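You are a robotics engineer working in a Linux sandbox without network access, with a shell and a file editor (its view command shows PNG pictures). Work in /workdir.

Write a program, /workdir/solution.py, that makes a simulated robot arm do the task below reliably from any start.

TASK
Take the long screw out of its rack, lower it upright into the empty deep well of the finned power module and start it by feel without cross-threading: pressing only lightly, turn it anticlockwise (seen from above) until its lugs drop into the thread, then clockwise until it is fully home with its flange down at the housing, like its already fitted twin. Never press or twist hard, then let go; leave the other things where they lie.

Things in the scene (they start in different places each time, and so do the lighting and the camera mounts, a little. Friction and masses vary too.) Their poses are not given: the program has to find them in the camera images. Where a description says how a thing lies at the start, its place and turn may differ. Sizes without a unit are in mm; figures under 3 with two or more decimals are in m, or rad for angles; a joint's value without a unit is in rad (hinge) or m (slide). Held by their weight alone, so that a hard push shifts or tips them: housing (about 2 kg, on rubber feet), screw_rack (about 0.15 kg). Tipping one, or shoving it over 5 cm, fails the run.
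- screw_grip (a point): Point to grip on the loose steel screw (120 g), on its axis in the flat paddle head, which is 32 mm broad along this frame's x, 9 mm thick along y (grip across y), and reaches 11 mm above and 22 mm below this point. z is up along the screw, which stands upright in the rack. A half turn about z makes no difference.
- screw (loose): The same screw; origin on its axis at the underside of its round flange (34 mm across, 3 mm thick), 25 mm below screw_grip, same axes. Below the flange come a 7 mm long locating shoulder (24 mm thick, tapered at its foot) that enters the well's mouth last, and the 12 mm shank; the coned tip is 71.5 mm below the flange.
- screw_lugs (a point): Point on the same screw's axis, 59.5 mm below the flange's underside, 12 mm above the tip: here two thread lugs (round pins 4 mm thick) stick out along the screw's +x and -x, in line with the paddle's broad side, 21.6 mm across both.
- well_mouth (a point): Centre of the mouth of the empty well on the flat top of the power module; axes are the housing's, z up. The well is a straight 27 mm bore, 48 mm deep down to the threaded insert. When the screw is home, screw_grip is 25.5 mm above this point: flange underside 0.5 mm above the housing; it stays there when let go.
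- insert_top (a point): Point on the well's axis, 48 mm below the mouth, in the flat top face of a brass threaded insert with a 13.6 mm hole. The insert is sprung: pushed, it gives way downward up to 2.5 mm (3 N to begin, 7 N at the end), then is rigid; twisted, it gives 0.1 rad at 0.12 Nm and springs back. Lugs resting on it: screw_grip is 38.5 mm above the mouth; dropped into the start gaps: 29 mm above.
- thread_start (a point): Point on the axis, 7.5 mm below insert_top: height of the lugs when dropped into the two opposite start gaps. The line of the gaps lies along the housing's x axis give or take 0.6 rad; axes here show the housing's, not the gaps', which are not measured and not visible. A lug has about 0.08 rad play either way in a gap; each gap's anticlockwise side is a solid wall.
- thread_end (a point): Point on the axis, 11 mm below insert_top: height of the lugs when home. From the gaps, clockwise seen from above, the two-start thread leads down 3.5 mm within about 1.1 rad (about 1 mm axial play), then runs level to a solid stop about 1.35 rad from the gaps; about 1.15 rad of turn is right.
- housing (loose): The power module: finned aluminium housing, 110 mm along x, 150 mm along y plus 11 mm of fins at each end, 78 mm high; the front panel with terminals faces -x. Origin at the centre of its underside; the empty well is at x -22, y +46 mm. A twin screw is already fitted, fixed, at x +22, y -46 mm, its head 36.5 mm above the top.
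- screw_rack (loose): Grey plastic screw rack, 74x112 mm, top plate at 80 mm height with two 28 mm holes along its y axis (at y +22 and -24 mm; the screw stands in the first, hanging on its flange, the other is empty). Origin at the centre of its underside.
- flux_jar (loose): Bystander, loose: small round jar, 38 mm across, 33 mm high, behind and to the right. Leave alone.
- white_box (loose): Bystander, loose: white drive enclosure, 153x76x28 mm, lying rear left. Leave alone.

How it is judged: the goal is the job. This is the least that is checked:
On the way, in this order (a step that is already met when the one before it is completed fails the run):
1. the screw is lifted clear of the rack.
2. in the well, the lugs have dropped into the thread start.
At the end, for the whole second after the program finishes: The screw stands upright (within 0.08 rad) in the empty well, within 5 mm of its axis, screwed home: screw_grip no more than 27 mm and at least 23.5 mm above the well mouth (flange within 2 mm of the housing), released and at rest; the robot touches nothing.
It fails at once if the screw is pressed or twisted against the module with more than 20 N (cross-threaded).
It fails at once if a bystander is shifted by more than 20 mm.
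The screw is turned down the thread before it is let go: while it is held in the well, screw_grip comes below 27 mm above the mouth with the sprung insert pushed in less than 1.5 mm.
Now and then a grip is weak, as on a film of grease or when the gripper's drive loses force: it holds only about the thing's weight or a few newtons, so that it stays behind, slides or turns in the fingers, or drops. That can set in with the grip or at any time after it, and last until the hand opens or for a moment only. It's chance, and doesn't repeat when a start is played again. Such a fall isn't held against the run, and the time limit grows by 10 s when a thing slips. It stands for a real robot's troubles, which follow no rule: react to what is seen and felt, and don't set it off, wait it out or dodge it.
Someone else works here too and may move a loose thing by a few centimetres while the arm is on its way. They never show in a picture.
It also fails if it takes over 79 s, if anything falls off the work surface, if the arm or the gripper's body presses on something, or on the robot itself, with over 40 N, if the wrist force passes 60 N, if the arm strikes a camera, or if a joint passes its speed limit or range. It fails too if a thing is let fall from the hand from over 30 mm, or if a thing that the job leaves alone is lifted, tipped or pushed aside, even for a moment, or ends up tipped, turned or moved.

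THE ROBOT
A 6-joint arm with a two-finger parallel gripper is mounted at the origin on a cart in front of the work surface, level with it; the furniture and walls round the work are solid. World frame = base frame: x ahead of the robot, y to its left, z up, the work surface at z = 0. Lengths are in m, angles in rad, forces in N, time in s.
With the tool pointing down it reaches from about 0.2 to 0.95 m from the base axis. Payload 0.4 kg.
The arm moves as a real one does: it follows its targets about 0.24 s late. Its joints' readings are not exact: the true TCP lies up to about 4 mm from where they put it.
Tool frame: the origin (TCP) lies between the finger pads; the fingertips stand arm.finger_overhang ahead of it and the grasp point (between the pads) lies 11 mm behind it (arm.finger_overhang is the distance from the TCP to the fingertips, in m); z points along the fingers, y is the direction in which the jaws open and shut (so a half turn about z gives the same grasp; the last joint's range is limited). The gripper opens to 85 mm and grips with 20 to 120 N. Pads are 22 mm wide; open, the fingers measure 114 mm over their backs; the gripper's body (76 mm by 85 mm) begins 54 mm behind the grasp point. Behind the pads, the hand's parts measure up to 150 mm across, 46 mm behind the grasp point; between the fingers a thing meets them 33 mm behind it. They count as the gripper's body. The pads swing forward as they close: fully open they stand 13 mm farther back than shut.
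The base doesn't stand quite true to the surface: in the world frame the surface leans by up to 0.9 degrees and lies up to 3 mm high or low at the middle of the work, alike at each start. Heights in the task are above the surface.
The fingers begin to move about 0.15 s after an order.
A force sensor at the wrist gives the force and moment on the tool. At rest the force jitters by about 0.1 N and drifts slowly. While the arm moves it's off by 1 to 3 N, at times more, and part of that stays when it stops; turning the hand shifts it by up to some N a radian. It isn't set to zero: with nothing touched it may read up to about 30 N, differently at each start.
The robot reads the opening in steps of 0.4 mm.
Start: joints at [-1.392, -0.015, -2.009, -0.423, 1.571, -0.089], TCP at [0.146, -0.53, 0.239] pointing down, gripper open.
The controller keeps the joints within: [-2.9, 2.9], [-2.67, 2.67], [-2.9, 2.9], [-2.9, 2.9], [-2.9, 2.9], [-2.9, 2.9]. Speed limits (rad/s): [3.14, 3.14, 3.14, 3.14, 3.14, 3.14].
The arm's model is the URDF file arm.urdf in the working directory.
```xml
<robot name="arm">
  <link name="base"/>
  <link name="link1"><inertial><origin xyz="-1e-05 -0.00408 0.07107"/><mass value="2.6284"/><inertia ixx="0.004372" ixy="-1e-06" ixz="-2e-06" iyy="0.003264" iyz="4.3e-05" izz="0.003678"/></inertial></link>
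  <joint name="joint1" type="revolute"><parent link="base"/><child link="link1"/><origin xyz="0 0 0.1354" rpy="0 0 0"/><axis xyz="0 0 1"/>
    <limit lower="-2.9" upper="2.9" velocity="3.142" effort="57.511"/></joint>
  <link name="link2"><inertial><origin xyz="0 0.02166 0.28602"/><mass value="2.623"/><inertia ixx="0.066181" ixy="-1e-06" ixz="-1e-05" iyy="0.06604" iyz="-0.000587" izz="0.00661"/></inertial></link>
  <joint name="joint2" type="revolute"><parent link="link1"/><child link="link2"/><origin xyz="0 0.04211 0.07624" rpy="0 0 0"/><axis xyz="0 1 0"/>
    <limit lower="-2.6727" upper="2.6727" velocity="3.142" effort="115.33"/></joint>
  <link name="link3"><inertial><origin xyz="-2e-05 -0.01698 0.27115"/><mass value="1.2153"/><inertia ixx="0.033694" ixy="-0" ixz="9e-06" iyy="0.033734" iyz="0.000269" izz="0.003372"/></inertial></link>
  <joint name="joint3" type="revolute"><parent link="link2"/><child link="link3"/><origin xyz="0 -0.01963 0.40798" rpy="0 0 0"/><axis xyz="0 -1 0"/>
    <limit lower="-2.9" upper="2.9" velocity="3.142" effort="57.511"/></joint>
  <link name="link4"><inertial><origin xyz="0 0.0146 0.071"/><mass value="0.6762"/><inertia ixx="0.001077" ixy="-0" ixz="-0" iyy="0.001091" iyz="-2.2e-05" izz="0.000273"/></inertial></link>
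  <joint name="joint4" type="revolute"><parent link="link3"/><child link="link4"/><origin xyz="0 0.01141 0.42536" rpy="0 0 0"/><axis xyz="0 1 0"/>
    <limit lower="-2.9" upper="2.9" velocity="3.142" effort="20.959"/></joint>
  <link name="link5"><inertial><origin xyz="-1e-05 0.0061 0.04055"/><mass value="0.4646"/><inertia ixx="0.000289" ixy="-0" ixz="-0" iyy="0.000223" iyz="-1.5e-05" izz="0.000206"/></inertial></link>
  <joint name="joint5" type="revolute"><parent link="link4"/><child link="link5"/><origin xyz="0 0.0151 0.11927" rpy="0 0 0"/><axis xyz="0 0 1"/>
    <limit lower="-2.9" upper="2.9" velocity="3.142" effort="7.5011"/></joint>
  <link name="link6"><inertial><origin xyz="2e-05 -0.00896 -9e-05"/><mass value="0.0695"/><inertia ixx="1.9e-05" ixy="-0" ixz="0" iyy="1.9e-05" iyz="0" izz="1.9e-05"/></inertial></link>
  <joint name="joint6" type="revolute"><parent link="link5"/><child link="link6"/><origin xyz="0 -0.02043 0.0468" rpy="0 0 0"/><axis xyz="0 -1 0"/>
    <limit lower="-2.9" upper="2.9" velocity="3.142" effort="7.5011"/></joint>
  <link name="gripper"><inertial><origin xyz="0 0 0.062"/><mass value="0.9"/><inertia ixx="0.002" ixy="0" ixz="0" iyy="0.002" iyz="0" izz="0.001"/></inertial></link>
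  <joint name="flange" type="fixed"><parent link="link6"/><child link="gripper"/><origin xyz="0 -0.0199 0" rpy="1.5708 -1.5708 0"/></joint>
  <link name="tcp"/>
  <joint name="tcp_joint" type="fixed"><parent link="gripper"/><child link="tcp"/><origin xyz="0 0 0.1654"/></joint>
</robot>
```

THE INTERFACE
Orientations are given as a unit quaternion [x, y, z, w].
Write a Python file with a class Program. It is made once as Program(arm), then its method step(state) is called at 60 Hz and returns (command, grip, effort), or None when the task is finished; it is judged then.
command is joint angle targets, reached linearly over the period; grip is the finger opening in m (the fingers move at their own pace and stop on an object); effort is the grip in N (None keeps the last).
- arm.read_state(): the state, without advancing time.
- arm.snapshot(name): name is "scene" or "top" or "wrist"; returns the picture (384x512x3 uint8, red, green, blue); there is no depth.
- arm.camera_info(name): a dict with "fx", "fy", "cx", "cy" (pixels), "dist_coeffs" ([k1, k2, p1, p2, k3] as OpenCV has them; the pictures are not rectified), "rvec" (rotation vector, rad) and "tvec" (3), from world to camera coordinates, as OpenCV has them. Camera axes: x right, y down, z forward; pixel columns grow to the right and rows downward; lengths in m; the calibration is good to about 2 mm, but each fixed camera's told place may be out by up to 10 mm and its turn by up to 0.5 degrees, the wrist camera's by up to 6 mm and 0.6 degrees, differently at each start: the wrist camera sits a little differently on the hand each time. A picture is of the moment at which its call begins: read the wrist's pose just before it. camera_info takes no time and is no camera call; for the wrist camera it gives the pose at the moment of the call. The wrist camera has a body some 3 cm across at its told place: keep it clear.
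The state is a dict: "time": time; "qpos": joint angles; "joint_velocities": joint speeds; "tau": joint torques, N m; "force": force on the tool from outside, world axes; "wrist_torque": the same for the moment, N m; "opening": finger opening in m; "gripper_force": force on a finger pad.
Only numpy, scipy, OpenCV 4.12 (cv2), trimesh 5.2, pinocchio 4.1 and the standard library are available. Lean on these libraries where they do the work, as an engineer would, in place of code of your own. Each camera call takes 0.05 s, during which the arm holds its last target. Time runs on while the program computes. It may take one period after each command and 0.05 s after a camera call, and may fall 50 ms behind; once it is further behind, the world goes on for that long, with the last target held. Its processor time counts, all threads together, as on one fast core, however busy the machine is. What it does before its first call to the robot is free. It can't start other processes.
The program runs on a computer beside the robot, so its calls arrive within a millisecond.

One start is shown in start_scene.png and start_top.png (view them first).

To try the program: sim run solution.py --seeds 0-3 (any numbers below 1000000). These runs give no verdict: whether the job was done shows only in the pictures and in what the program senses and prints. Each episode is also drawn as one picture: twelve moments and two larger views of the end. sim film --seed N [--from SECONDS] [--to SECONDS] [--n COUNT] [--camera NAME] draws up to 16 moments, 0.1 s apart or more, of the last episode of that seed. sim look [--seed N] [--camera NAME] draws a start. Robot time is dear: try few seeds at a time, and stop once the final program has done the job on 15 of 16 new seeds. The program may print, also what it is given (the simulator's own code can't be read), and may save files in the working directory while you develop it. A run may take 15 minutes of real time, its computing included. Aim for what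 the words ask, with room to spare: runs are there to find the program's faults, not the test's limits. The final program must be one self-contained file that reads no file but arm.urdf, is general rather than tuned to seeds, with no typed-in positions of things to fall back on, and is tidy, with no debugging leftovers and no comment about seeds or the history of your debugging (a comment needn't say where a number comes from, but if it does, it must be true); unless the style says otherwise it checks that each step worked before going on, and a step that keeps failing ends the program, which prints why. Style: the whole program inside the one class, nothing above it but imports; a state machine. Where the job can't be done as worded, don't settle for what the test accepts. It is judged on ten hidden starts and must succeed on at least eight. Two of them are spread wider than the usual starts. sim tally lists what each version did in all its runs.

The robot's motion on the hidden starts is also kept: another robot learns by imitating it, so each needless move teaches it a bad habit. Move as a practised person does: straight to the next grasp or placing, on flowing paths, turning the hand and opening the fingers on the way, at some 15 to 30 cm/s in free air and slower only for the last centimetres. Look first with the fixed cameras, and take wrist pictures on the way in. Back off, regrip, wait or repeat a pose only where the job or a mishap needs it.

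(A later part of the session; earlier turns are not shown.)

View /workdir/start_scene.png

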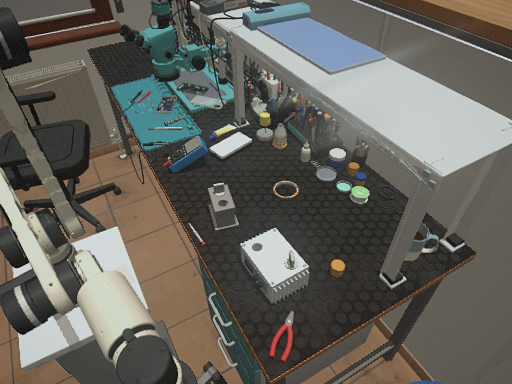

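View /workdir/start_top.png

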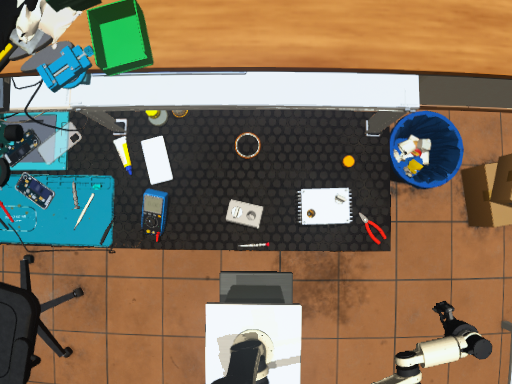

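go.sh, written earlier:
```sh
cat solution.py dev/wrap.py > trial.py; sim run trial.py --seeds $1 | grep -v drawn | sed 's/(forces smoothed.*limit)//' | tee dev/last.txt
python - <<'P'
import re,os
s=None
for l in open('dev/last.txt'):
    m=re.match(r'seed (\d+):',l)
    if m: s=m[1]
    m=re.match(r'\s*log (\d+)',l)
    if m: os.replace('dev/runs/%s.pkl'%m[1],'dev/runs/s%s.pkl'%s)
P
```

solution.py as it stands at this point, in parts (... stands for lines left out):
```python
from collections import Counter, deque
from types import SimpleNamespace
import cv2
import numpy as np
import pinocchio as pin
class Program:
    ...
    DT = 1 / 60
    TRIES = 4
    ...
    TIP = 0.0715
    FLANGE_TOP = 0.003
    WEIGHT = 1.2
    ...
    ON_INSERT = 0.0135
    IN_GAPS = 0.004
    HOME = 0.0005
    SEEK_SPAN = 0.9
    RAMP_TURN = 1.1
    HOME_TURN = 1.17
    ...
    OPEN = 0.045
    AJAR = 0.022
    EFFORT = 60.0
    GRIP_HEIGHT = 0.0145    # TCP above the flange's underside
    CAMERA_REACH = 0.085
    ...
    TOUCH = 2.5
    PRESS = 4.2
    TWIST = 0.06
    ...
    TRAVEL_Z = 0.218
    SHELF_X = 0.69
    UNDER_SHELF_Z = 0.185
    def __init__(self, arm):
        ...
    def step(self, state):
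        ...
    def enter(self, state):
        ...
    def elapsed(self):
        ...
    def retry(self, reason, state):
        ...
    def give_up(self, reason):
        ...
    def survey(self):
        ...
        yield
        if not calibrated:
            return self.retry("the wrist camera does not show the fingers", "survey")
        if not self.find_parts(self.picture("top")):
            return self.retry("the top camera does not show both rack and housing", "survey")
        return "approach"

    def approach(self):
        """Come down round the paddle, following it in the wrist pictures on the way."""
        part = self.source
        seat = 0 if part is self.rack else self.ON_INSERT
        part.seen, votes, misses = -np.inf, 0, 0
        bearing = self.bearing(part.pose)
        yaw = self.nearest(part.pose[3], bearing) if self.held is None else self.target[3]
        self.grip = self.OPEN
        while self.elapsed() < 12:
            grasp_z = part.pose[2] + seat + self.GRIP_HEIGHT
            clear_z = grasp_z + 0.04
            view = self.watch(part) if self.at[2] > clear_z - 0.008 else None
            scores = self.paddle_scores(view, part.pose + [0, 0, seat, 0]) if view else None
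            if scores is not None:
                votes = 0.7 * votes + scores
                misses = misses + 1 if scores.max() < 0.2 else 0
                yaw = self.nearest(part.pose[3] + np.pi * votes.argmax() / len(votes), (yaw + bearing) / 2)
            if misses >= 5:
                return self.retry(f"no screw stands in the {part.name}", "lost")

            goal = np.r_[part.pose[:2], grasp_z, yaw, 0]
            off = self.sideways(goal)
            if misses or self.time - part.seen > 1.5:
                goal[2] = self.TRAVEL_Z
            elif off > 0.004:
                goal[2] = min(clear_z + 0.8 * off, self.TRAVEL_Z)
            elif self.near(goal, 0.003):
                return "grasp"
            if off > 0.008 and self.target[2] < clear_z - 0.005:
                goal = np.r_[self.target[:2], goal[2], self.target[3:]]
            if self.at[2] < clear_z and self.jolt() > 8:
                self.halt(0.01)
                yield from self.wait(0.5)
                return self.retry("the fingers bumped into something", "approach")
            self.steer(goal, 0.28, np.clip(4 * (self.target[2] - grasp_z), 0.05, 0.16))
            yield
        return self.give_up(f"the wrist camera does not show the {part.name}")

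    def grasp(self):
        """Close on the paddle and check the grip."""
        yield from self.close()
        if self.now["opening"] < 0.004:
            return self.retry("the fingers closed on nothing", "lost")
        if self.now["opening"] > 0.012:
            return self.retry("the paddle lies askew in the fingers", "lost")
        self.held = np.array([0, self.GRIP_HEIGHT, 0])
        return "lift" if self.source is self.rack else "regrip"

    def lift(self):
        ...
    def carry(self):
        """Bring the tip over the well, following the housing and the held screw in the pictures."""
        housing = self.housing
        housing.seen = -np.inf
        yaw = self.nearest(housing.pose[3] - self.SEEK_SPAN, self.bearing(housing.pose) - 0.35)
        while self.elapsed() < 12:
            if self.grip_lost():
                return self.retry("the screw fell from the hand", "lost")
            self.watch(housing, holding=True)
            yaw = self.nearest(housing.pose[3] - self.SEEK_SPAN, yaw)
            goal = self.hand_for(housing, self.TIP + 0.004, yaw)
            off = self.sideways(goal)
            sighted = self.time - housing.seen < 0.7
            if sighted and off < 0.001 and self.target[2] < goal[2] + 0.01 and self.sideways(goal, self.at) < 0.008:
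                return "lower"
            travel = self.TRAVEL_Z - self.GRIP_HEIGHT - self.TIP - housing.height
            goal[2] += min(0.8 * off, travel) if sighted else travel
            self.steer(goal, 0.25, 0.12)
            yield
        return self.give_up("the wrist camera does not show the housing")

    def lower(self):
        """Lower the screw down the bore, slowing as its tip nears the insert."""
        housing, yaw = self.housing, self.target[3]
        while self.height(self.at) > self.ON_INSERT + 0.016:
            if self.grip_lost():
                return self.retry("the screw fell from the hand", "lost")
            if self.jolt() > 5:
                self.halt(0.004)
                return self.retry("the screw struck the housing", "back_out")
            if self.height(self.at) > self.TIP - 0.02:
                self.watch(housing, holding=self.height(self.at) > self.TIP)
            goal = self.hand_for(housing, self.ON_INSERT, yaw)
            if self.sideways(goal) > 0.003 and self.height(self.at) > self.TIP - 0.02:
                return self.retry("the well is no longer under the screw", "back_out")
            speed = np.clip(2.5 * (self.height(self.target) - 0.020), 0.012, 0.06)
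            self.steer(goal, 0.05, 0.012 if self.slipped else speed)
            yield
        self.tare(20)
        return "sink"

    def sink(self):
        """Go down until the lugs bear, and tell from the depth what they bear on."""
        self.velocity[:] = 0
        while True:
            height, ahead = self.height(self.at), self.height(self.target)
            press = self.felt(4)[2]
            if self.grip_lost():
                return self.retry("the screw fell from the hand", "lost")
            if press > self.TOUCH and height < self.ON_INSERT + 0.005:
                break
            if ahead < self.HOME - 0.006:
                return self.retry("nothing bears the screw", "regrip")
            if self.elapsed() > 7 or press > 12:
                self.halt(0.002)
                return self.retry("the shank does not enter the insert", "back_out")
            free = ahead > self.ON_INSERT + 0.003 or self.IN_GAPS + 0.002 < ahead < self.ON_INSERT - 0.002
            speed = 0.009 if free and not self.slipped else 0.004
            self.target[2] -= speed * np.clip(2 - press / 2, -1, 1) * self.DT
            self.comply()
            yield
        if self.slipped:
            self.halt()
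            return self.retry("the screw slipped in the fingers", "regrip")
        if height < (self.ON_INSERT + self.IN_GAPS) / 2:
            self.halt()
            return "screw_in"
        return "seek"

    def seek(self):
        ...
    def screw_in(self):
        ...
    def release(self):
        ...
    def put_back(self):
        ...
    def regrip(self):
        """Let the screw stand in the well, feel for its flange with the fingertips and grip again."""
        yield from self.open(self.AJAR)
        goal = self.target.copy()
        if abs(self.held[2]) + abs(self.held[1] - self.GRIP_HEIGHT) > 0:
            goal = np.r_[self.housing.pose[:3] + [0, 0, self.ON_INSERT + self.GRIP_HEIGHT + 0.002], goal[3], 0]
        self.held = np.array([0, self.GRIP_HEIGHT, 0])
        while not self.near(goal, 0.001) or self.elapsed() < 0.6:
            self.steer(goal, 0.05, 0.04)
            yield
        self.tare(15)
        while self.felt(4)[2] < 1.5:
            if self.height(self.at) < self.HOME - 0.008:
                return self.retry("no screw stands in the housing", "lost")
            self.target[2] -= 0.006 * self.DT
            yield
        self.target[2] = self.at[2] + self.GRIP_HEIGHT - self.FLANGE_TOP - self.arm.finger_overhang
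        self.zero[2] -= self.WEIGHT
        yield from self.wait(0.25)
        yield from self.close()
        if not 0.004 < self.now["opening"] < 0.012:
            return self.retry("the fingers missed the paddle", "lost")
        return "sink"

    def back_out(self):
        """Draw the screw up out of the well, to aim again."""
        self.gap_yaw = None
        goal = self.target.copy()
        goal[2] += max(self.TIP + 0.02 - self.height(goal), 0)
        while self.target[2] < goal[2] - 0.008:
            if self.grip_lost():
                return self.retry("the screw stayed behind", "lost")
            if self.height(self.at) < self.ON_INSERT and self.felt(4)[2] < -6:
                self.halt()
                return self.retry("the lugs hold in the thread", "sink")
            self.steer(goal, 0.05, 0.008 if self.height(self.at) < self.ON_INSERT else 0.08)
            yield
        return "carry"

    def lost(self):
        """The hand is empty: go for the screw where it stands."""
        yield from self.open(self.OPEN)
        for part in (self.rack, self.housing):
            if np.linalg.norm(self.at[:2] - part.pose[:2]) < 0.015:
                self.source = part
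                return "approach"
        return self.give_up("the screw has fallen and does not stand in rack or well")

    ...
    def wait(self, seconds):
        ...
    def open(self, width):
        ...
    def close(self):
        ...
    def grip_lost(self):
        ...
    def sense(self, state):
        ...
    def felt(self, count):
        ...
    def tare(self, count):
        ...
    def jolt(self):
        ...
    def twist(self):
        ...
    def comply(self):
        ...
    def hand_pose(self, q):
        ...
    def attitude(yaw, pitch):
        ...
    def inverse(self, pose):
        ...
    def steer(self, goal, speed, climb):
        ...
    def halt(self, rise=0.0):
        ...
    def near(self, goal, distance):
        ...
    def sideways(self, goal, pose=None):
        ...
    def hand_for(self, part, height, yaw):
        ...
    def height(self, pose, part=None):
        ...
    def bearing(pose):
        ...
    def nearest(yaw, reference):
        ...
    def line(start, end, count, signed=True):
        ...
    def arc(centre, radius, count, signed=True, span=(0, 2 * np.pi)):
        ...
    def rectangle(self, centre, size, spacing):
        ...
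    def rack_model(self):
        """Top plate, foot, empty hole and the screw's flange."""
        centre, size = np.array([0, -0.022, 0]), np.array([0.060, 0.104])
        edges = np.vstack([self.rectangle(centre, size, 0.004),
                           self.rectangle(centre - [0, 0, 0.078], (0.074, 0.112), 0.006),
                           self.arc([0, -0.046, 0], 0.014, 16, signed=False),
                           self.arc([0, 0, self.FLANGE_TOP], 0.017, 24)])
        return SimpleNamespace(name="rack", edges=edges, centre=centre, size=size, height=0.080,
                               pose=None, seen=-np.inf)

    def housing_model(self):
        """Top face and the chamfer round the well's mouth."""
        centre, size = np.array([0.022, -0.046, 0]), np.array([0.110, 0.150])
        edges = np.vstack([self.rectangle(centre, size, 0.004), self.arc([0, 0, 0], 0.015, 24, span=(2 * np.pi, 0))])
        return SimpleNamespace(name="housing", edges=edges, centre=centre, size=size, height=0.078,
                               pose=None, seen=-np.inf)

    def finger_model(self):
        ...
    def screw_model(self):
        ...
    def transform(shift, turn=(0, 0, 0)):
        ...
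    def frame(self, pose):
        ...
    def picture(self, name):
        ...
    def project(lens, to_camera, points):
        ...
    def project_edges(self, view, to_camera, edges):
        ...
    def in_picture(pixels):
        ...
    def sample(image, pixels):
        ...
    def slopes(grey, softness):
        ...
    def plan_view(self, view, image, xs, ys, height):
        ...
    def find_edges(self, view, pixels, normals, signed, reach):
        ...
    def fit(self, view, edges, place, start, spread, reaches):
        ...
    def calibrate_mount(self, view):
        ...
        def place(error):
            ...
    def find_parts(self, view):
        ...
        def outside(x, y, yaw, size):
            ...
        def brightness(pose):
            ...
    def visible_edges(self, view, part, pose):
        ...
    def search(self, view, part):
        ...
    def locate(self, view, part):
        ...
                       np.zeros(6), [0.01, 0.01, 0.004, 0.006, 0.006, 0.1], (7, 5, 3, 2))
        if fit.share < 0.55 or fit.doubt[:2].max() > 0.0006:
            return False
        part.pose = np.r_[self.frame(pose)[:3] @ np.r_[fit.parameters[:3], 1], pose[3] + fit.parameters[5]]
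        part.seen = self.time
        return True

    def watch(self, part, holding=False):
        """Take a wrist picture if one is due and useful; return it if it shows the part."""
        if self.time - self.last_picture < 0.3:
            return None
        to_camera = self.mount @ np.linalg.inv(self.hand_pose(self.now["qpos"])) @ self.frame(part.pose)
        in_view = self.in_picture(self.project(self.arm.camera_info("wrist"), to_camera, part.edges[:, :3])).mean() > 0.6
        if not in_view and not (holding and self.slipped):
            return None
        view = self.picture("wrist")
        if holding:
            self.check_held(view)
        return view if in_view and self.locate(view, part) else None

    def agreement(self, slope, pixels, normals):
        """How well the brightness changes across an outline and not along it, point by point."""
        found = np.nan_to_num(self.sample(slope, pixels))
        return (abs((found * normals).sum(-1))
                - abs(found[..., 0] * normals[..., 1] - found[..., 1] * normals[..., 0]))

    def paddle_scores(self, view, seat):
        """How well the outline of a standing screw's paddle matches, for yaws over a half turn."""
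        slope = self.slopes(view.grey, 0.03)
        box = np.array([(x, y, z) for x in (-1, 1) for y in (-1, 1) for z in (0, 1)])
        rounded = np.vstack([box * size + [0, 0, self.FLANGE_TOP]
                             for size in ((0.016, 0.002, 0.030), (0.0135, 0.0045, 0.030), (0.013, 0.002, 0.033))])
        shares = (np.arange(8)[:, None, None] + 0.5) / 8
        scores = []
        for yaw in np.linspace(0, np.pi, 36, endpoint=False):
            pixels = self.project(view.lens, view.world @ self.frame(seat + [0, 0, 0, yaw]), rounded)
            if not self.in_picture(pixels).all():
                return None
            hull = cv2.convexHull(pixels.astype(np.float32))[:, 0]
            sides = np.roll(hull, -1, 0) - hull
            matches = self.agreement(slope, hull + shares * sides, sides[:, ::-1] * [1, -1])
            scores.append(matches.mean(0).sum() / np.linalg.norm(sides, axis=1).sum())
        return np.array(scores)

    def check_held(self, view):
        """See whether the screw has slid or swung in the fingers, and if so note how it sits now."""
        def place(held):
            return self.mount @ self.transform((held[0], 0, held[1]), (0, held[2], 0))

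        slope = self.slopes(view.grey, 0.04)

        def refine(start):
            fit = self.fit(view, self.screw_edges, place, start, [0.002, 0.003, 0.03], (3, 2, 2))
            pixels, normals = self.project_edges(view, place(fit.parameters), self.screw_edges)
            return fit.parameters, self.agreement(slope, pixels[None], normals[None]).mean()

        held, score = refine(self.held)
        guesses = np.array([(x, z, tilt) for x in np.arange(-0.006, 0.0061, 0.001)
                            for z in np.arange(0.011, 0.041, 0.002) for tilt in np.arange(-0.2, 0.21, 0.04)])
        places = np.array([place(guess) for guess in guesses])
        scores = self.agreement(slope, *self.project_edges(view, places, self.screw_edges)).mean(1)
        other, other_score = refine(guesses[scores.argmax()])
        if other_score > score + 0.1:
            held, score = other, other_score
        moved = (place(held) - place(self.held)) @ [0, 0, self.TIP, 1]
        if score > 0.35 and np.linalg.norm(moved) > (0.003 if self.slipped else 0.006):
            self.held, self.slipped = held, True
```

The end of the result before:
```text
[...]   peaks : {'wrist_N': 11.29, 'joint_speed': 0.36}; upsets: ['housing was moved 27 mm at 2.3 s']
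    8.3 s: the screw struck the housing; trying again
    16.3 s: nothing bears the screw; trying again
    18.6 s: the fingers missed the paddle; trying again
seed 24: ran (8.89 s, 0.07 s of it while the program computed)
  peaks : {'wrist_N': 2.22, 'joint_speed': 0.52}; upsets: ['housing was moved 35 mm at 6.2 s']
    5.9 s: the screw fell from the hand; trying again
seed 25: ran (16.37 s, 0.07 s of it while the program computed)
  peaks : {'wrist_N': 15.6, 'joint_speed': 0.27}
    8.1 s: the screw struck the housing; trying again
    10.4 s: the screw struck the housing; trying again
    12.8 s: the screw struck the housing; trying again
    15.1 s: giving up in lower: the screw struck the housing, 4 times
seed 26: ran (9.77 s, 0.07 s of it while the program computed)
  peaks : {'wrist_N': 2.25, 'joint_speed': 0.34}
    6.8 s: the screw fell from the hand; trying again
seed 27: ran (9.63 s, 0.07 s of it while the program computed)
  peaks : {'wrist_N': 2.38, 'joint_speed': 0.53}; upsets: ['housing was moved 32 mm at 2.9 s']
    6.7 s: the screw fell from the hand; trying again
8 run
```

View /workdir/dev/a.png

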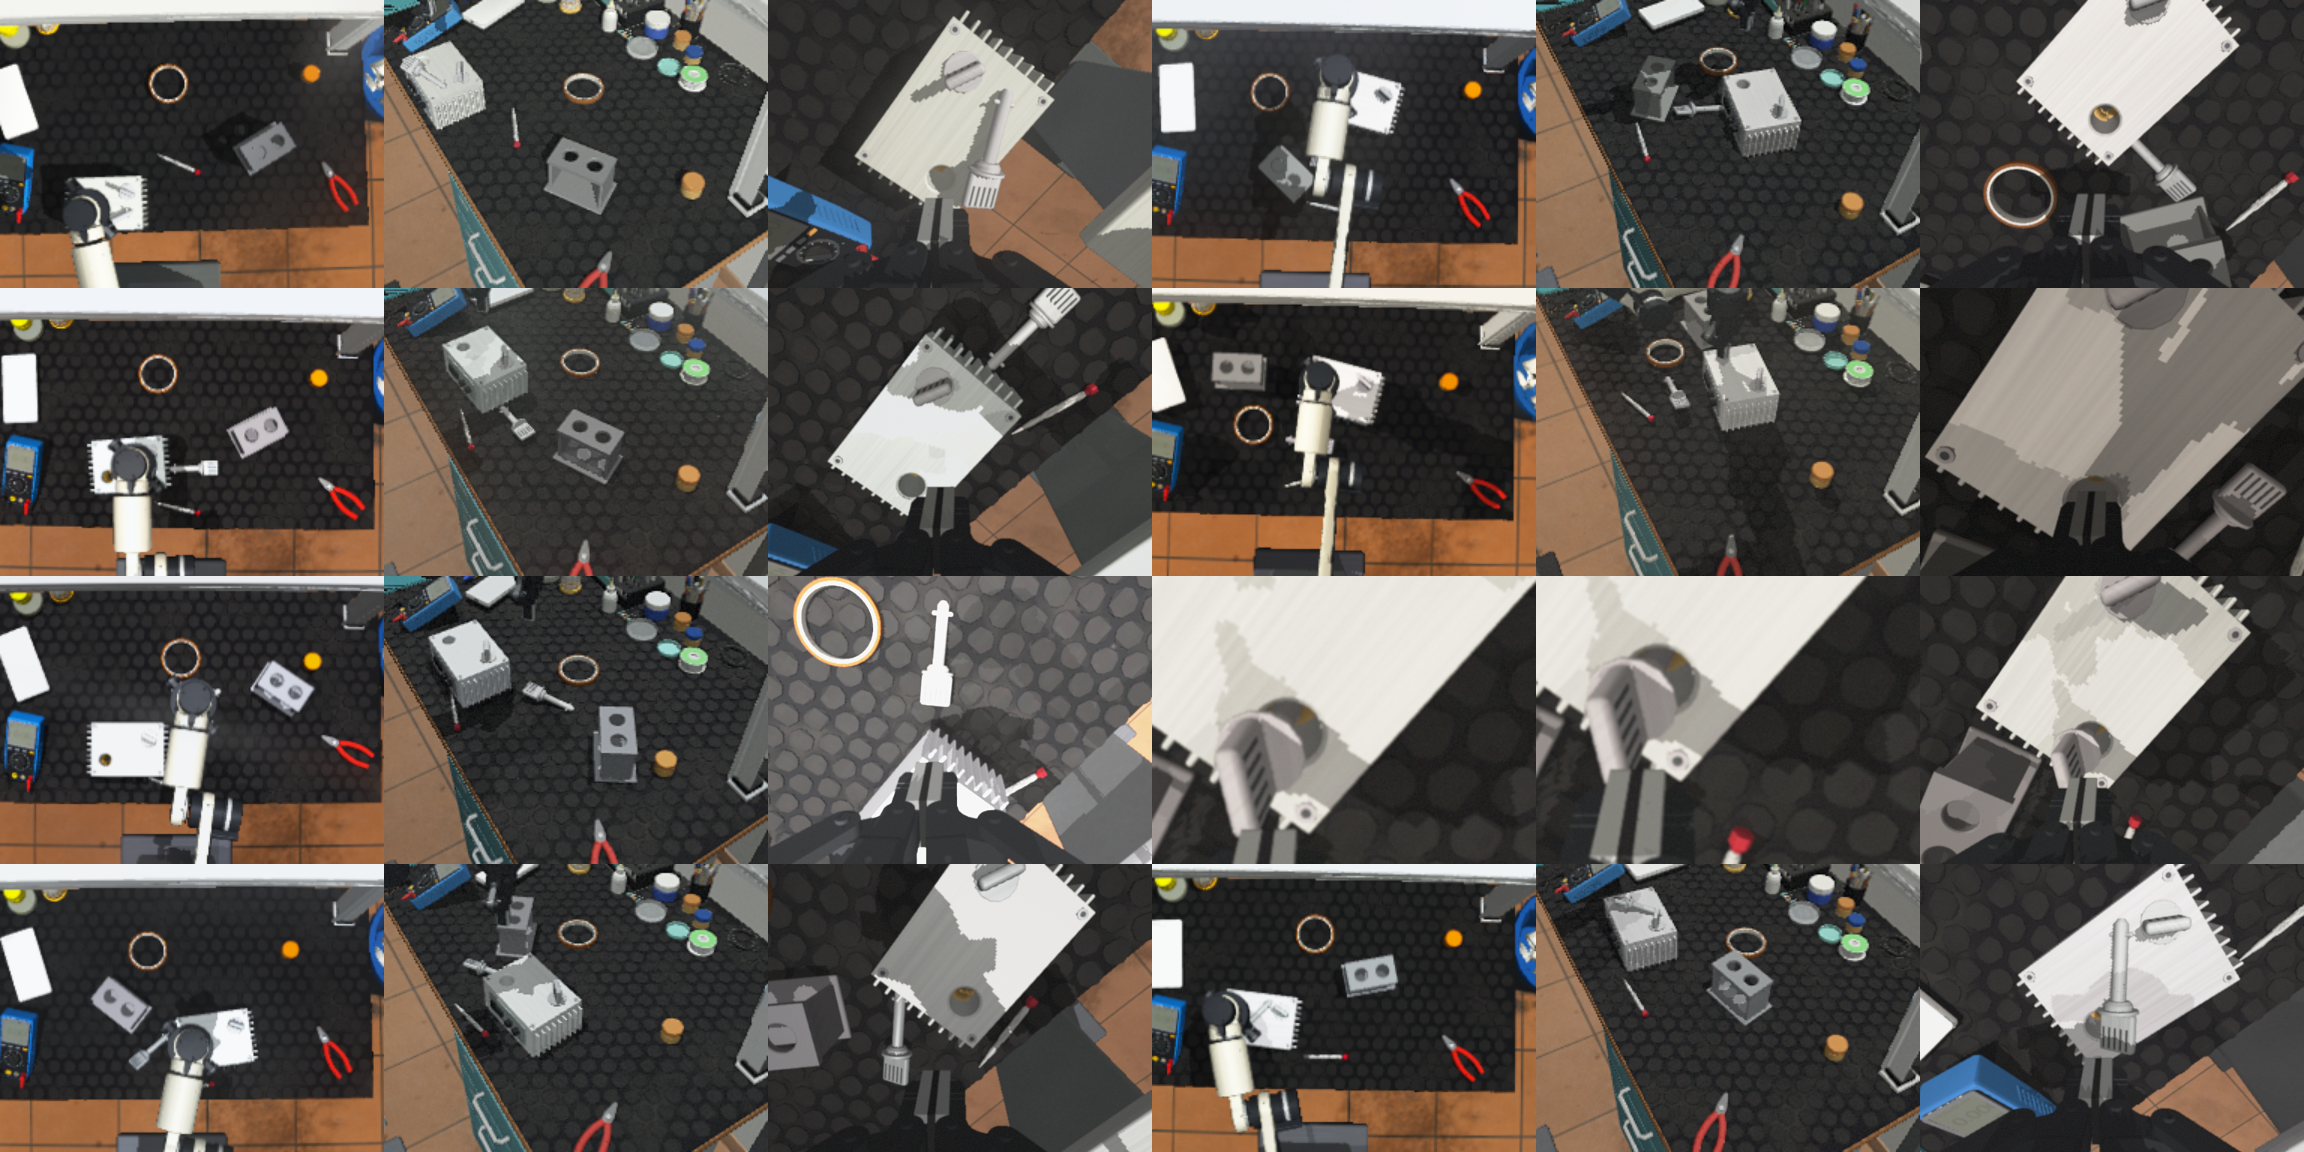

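```bash
cd /workdir; python - <<'E'
s=open('solution.py').read()
def rep(a,b,n=1):
    global s
    assert s.count(a)>=1,a
    s=s.replace(a,b)
a=s.index('    def approach(self)');b=s.index('    def grasp(self)')
s=s[:a]+'''    def approach(self):
        """Come down round the paddle, following it in the wrist pictures on the way."""
        part = self.source
        part.seen, votes, misses = -np.inf, 0, 0
        bearing = self.bearing(part.pose)
        yaw = self.nearest(part.pose[3], bearing) if self.held is None else self.target[3]
        self.grip = self.OPEN
        while self.elapsed() < 12:
            grasp_z = part.pose[2] + max(part.seats) + self.GRIP_HEIGHT
            clear_z = grasp_z + 0.04
            view = self.watch(part) if self.at[2] > grasp_z + 0.012 else None
            scores = self.paddle_scores(view, part) if view and self.at[2] > clear_z - 0.008 else None
            if scores is not None:
                votes = 0.7 * votes + scores
                misses = misses + 1 if scores.max() < 0.22 else 0
                yaw = self.nearest(part.pose[3] + np.pi * votes.argmax() / len(votes), (yaw + bearing) / 2)
            if misses >= 5:
                return self.give_up(f"no screw stands in the {part.name}")

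            goal = np.r_[part.pose[:2], grasp_z, yaw, 0]
            off = self.sideways(goal)
            if misses or np.ndim(votes) == 0 or self.time - part.seen > 1.5:
                goal[2] = self.TRAVEL_Z
            elif off > 0.004:
                goal[2] = min(clear_z + 0.8 * off, self.TRAVEL_Z)
            elif self.near(goal, 0.003):
                return "grasp"
            if off > 0.008 and self.target[2] < clear_z - 0.005:
                if self.velocity[2] < 0:
                    self.halt()
                goal = np.r_[self.target[:2], goal[2], self.target[3:]]
            if self.at[2] < clear_z and self.jolt() > 8:
                self.halt(0.01)
                yield from self.wait(0.5)
                return self.retry("the fingers bumped into something", "approach")
            self.steer(goal, 0.28, np.clip(4 * (self.target[2] - grasp_z), 0.05, 0.16))
            yield
        return self.give_up(f"the wrist camera does not show the {part.name}")

'''+s[b:]
a=s.index('    def lower(self)');b=s.index('    def sink(self)')
s=s[:a]+'''    def lower(self):
        """Lower the screw down the bore, slowly where its tip passes the mouth and nears the insert."""
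        housing, yaw = self.housing, self.target[3]
        while self.height(self.at) > self.ON_INSERT + 0.016:
            tip = self.height(self.at) - self.TIP
            if self.grip_lost():
                return self.retry("the screw fell from the hand", "lost")
            if self.jolt() > 4:
                self.halt(0.005)
                return self.retry("the screw struck the housing", "back_out")
            if tip > -0.003:
                self.watch(housing, every=0.2, holding=tip > 0)
            goal = self.hand_for(housing, self.ON_INSERT, yaw)
            if tip > -0.003 and self.sideways(goal) > 0.004:
                self.halt(0.003)
                return self.retry("the well is no longer under the tip", "back_out")
            slow_at = 0.028 if self.slipped else 0.020
            speed = np.clip(2.5 * (self.height(self.target) - slow_at), 0.012, 0.028 if tip > -0.001 else 0.06)
            self.steer(goal, 0.05, speed)
            yield
        self.tare(20)
        return "sink"

'''+s[b:]
rep("goal = self.hand_for(housing, self.TIP + 0.004, yaw)","goal = self.hand_for(housing, self.TIP + 0.008, yaw)")
rep("speed = 0.009 if free and not self.slipped else 0.004\n            self.target[2] -= speed *","self.target[2] -= (0.009 if free else 0.004) *")
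rep("max(self.TIP + 0.02 - self.height(goal), 0)","max(self.TIP + 0.015 - self.height(goal), 0)")
rep("self.target[2] = self.at[2] + self.GRIP_HEIGHT - self.FLANGE_TOP - self.arm.finger_overhang","swing = 0.0013  # how much farther forward the fingertips stand when shut\n        self.target[2] = self.at[2] + self.GRIP_HEIGHT - self.FLANGE_TOP - self.arm.finger_overhang + swing")
rep("""        for part in (self.rack, self.housing):
            if np.linalg.norm(self.at[:2] - part.pose[:2]) < 0.015:
                self.source = part
                return "approach"
        return self.give_up("the screw has fallen and does not stand in rack or well")
""","""        self.source = min(self.rack, self.housing, key=lambda part: np.linalg.norm(self.at[:2] - part.pose[:2]))
        return "approach"
""")
rep("height=0.080,\n","height=0.080,\n                               seats=[0],")
rep("seats=[0],                               pose","seats=[0], pose")
rep("height=0.078,\n                               pose","height=0.078,\n                               seats=[self.IN_GAPS, self.ON_INSERT, self.ON_INSERT + 0.01], pose")
rep("def watch(self, part, holding=False)","def watch(self, part, every=0.3, holding=False)")
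rep("self.last_picture < 0.3","self.last_picture < every")
a=s.index('    def paddle_scores(self');b=s.index('    def check_held(self')
s=s[:a]+'''    def paddle_scores(self, view, part):
        """How well a paddle standing over the part's hole matches, for yaws over a half turn."""
        slope = self.slopes(view.grey, 0.03)
        box = np.array([(x, y, z) for x in (-1, 1) for y in (-1, 1) for z in (0, 1)])
        rounded = np.vstack([box * size + [0, 0, self.FLANGE_TOP]
                             for size in ((0.016, 0.002, 0.030), (0.0135, 0.0045, 0.030), (0.013, 0.002, 0.033))])
        shares = (np.arange(8)[:, None, None] + 0.5) / 8
        scores = np.zeros((len(part.seats), 36))
        for seat, step in np.ndindex(scores.shape):
            pose = part.pose + [0, 0, part.seats[seat], np.pi * step / 36]
            pixels = self.project(view.lens, view.world @ self.frame(pose), rounded)
            if not self.in_picture(pixels).all():
                return None
            hull = cv2.convexHull(pixels.astype(np.float32))[:, 0]
            sides = np.roll(hull, -1, 0) - hull
            matches = self.agreement(slope, hull + shares * sides, sides[:, ::-1] * [1, -1])
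            scores[seat, step] = matches.mean(0).sum() / np.linalg.norm(sides, axis=1).sum()
        return scores.max(0)

'''+s[b:]
rep("""        guesses = np.array([(x, z, tilt) for x in np.arange(-0.006, 0.0061, 0.001)
                            for z in np.arange(0.011, 0.041, 0.002) for tilt in np.arange(-0.2, 0.21, 0.04)])
        places = np.array([place(guess) for guess in guesses])
        scores = self.agreement(slope, *self.project_edges(view, places, self.screw_edges)).mean(1)
        other, other_score = refine(guesses[scores.argmax()])
        if other_score > score + 0.1:
            held, score = other, other_score
""","""        if self.slipped or score < 0.45:
            guesses = [(x, z, tilt) for x in np.arange(-0.006, 0.0061, 0.001)
                       for z in np.arange(0.011, 0.041, 0.002) for tilt in np.arange(-0.2, 0.21, 0.04)]
            places = np.array([place(guess) for guess in guesses])
            scores = self.agreement(slope, *self.project_edges(view, places, self.screw_edges)).mean(1)
            other, other_score = refine(guesses[scores.argmax()])
            if other_score > score + 0.1:
                held, score = other, other_score
""")
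open('solution.py','w').write(s)
E
cat > dev/inj_slip.py <<'E'
B2=Program
class Program(B2):
    # dev only: loosen the fingers on purpose; the case is picked from a file-lock counter
    CASES=CASES_HERE
    def __init__(s,arm):
        super().__init__(arm); s.t0=None
        for k in range(99):
            try: os.close(os.open('dev/runs/lock%d'%k,os.O_CREAT|os.O_EXCL)); break
            except FileExistsError: pass
        s.case=s.CASES[k%len(s.CASES)]; print('CASE',s.case)
    def step(s,st):
        r=super().step(st); state,at,dur=s.case
        if s.t0 is None and s.state==state and s.elapsed()>at: s.t0=s.time; s.n=0
        if r and s.t0 is not None:
            s.n+=1
            if s.n<=dur: return r[0],0.0095,60
        if r is None: print('held',s.held)
        return r
    def check_held(s,v):
        h=s.held; super().check_held(v)
        if h is not s.held: print('%.1f held->'%s.time,(s.held*1e3).round(1))
E
inj(){ rm -f dev/runs/lock*; sed "s/CASES_HERE/$2/" dev/inj_slip.py > dev/inj.py; bash go.sh $1 dev/inj.py; }; declare -f inj > inj.sh
inj 30-37 "[('lift',.3,3),('lift',.1,30),('carry',.7,3),('carry',.6,4),('lower',1.0,30),('seek',.9,10),('screw_in',1.2,10),('lower',.3,30)]"
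```

```text
seed 30: ran (25.02 s, 0.07 s of it while the program computed)
  peaks : {'wrist_N': 7.75, 'joint_speed': 0.33}
  printed:
    CASE ('carry', 0.7, 3)
    6.9 held-> [-1.8 25.4 38.6]
    12.6 s: the screw slipped in the fingers; trying again
    23.7 s: the screw is home
    survey@0.0 approach@0.1 grasp@4.7 lift@5.1 carry@5.7 lower@7.4 sink@9.7 regrip@12.6 sink@15.2 seek@16.2(h12.4,y-0.90) sink@18.2 screw_in@19.8(h3.0,y-0.26) release@22.7(h0.5,y-1.41)
    log 49988 maxF [7.2 1.9 5.4]
    held [0.     0.0145 0.    ]
seed 31: ran (9.62 s, 0.07 s of it while the program computed)
  peaks : {'wrist_N': 2.42, 'joint_speed': 0.5}; upsets: ['housing was moved 18 mm at 6.1 s']
  printed:
    CASE ('carry', 0.6, 4)
    6.0 s: the screw fell from the hand; trying again
    8.3 s: giving up in approach: no screw stands in the housing
    survey@0.0 approach@0.1 grasp@4.0 lift@4.4 carry@5.0 lost@6.0 approach@6.4
    log 53147 maxF [0]
    held [0.     0.0145 0.    ]
seed 32: ran (22.82 s, 0.07 s of it while the program computed)
  peaks : {'wrist_N': 5.34, 'joint_speed': 0.55}
  printed:
    CASE ('lift', 0.1, 30)
    5.2 s: the grip is weak; trying again
    21.5 s: the screw is home
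    survey@0.0 approach@0.1 grasp@4.4 lift@4.9 put_back@5.2 grasp@6.0 lift@6.3 carry@6.9 lower@8.5 sink@10.4 seek@12.6(h12.9,y-0.88) sink@16.1 screw_in@17.6(h3.6,y0.36) release@20.5(h0.7,y-0.79)
    log 54592 maxF [2.6 1.6 5.4]
    held [0.     0.0145 0.    ]
seed 33: ran (27.74 s, 0.12 s of it while the program computed)
  peaks : {'wrist_N': 10.58, 'joint_speed': 0.52}; upsets: ['housing was moved 18 mm at 9.2 s']
  printed:
    CASE ('lift', 0.3, 3)
    5.2 s: the grip is weak; trying again
    10.4 held-> [  3.2  10.8 114.8]
    10.4 s: the well is no longer under the tip; trying again
    10.7 held-> [ 2.1 12.6 32.8]
    15.4 s: the screw slipped in the fingers; trying again
    26.4 s: the screw is home
    survey@0.0 approach@0.1 grasp@4.3 lift@4.7 put_back@5.2 grasp@6.8 lift@7.1 carry@7.7 lower@9.7 back_out@10.4 carry@10.4 lower@11.2 sink@13.5 regrip@15.4 sink@17.9 seek@19.0(h12.4,y-0.90) sink@20.9 screw_in@22.4(h3.0,y-0.34) release@25.3(h0.7,y-1.49)
    log 57264 maxF [4.7 3.5 5.8]
    held [0.     0.0145 0.    ]
seed 34: ran (27.34 s, 0.07 s of it while the program computed)
  peaks : {'wrist_N': 8.34, 'joint_speed': 0.29}
  printed:
    CASE ('lower', 1.0, 30)
    9.4 s: the screw fell from the hand; trying again
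    21.8 s: the flange is not down at the housing; trying again
    26.0 s: the screw is home
    survey@0.0 approach@0.1 grasp@4.7 lift@5.2 carry@5.8 lower@7.7 lost@9.4 approach@9.9 grasp@12.1 regrip@12.5 sink@18.0 screw_in@19.1(h1.6,y-0.78) regrip@21.8 sink@23.5 screw_in@24.5(h1.1,y-1.82) release@25.0(h1.0,y-1.93)
    log 51467 maxF [6.2 3.3 4.1]
    held [0.     0.0145 0.    ]
seed 35: ran (23.97 s, 0.07 s of it while the program computed)
  peaks : {'wrist_N': 5.31, 'joint_speed': 0.62}; upsets: ['housing was moved 22 mm at 6.6 s']
  printed:
    CASE ('seek', 0.9, 10)
    4.3 s: the grip is weak; trying again
    12.7 s: the screw slipped in the fingers; trying again
    22.7 s: the screw is home
    survey@0.0 approach@0.1 grasp@3.7 lift@4.1 put_back@4.3 grasp@4.7 lift@5.1 carry@5.7 lower@7.7 sink@9.5 seek@11.6(h13.1,y-0.90) regrip@12.7 sink@14.7 seek@15.6(h11.5,y-0.72) sink@17.1 screw_in@18.7(h2.0,y-0.31) release@21.6(h0.5,y-1.46)
    log 52508 maxF [4.5 1.9 5.9]
    held [0.     0.0145 0.    ]
seed 36: ran (25.04 s, 0.07 s of it while the program computed)
  peaks : {'wrist_N': 5.31, 'joint_speed': 0.28}
  printed:
    CASE ('screw_in', 1.2, 10)
    17.8 s: the screw slipped in the fingers; trying again
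    23.7 s: the screw is home
    survey@0.0 approach@0.1 grasp@4.5 lift@5.0 carry@5.6 lower@7.1 sink@8.9 seek@11.2(h12.4,y-0.90) sink@14.8 screw_in@16.4(h3.0,y0.38) regrip@17.8 sink@20.2 screw_in@20.9(h0.1,y-0.14) release@22.7(h-0.7,y-0.77)
    log 55224 maxF [5.4 1.9 5.4]
    held [0.     0.0145 0.    ]
seed 37: ran (26.55 s, 0.08 s of it while the program computed)
  peaks : {'wrist_N': 6.6, 'joint_speed': 0.35}
  printed:
    CASE ('lower', 0.3, 30)
    4.8 s: the grip is weak; trying again
    8.9 s: the screw fell from the hand; trying again
    21.4 s: the flange is not down at the housing; trying again
    25.2 s: the screw is home
    survey@0.0 approach@0.1 grasp@4.2 lift@4.6 put_back@4.8 grasp@5.2 lift@5.5 carry@6.2 lower@7.7 lost@8.9 approach@9.3 grasp@11.6 regrip@12.1 sink@17.5 screw_in@18.4(h2.4,y-0.26) regrip@21.4 sink@23.3 screw_in@24.2(h-0.0,y-1.43) release@24.2(h-0.0,y-1.43)
    log 54705 maxF [6.7 2.6 3.5]
    held [0.     0.0145 0.    ]
8 run
```

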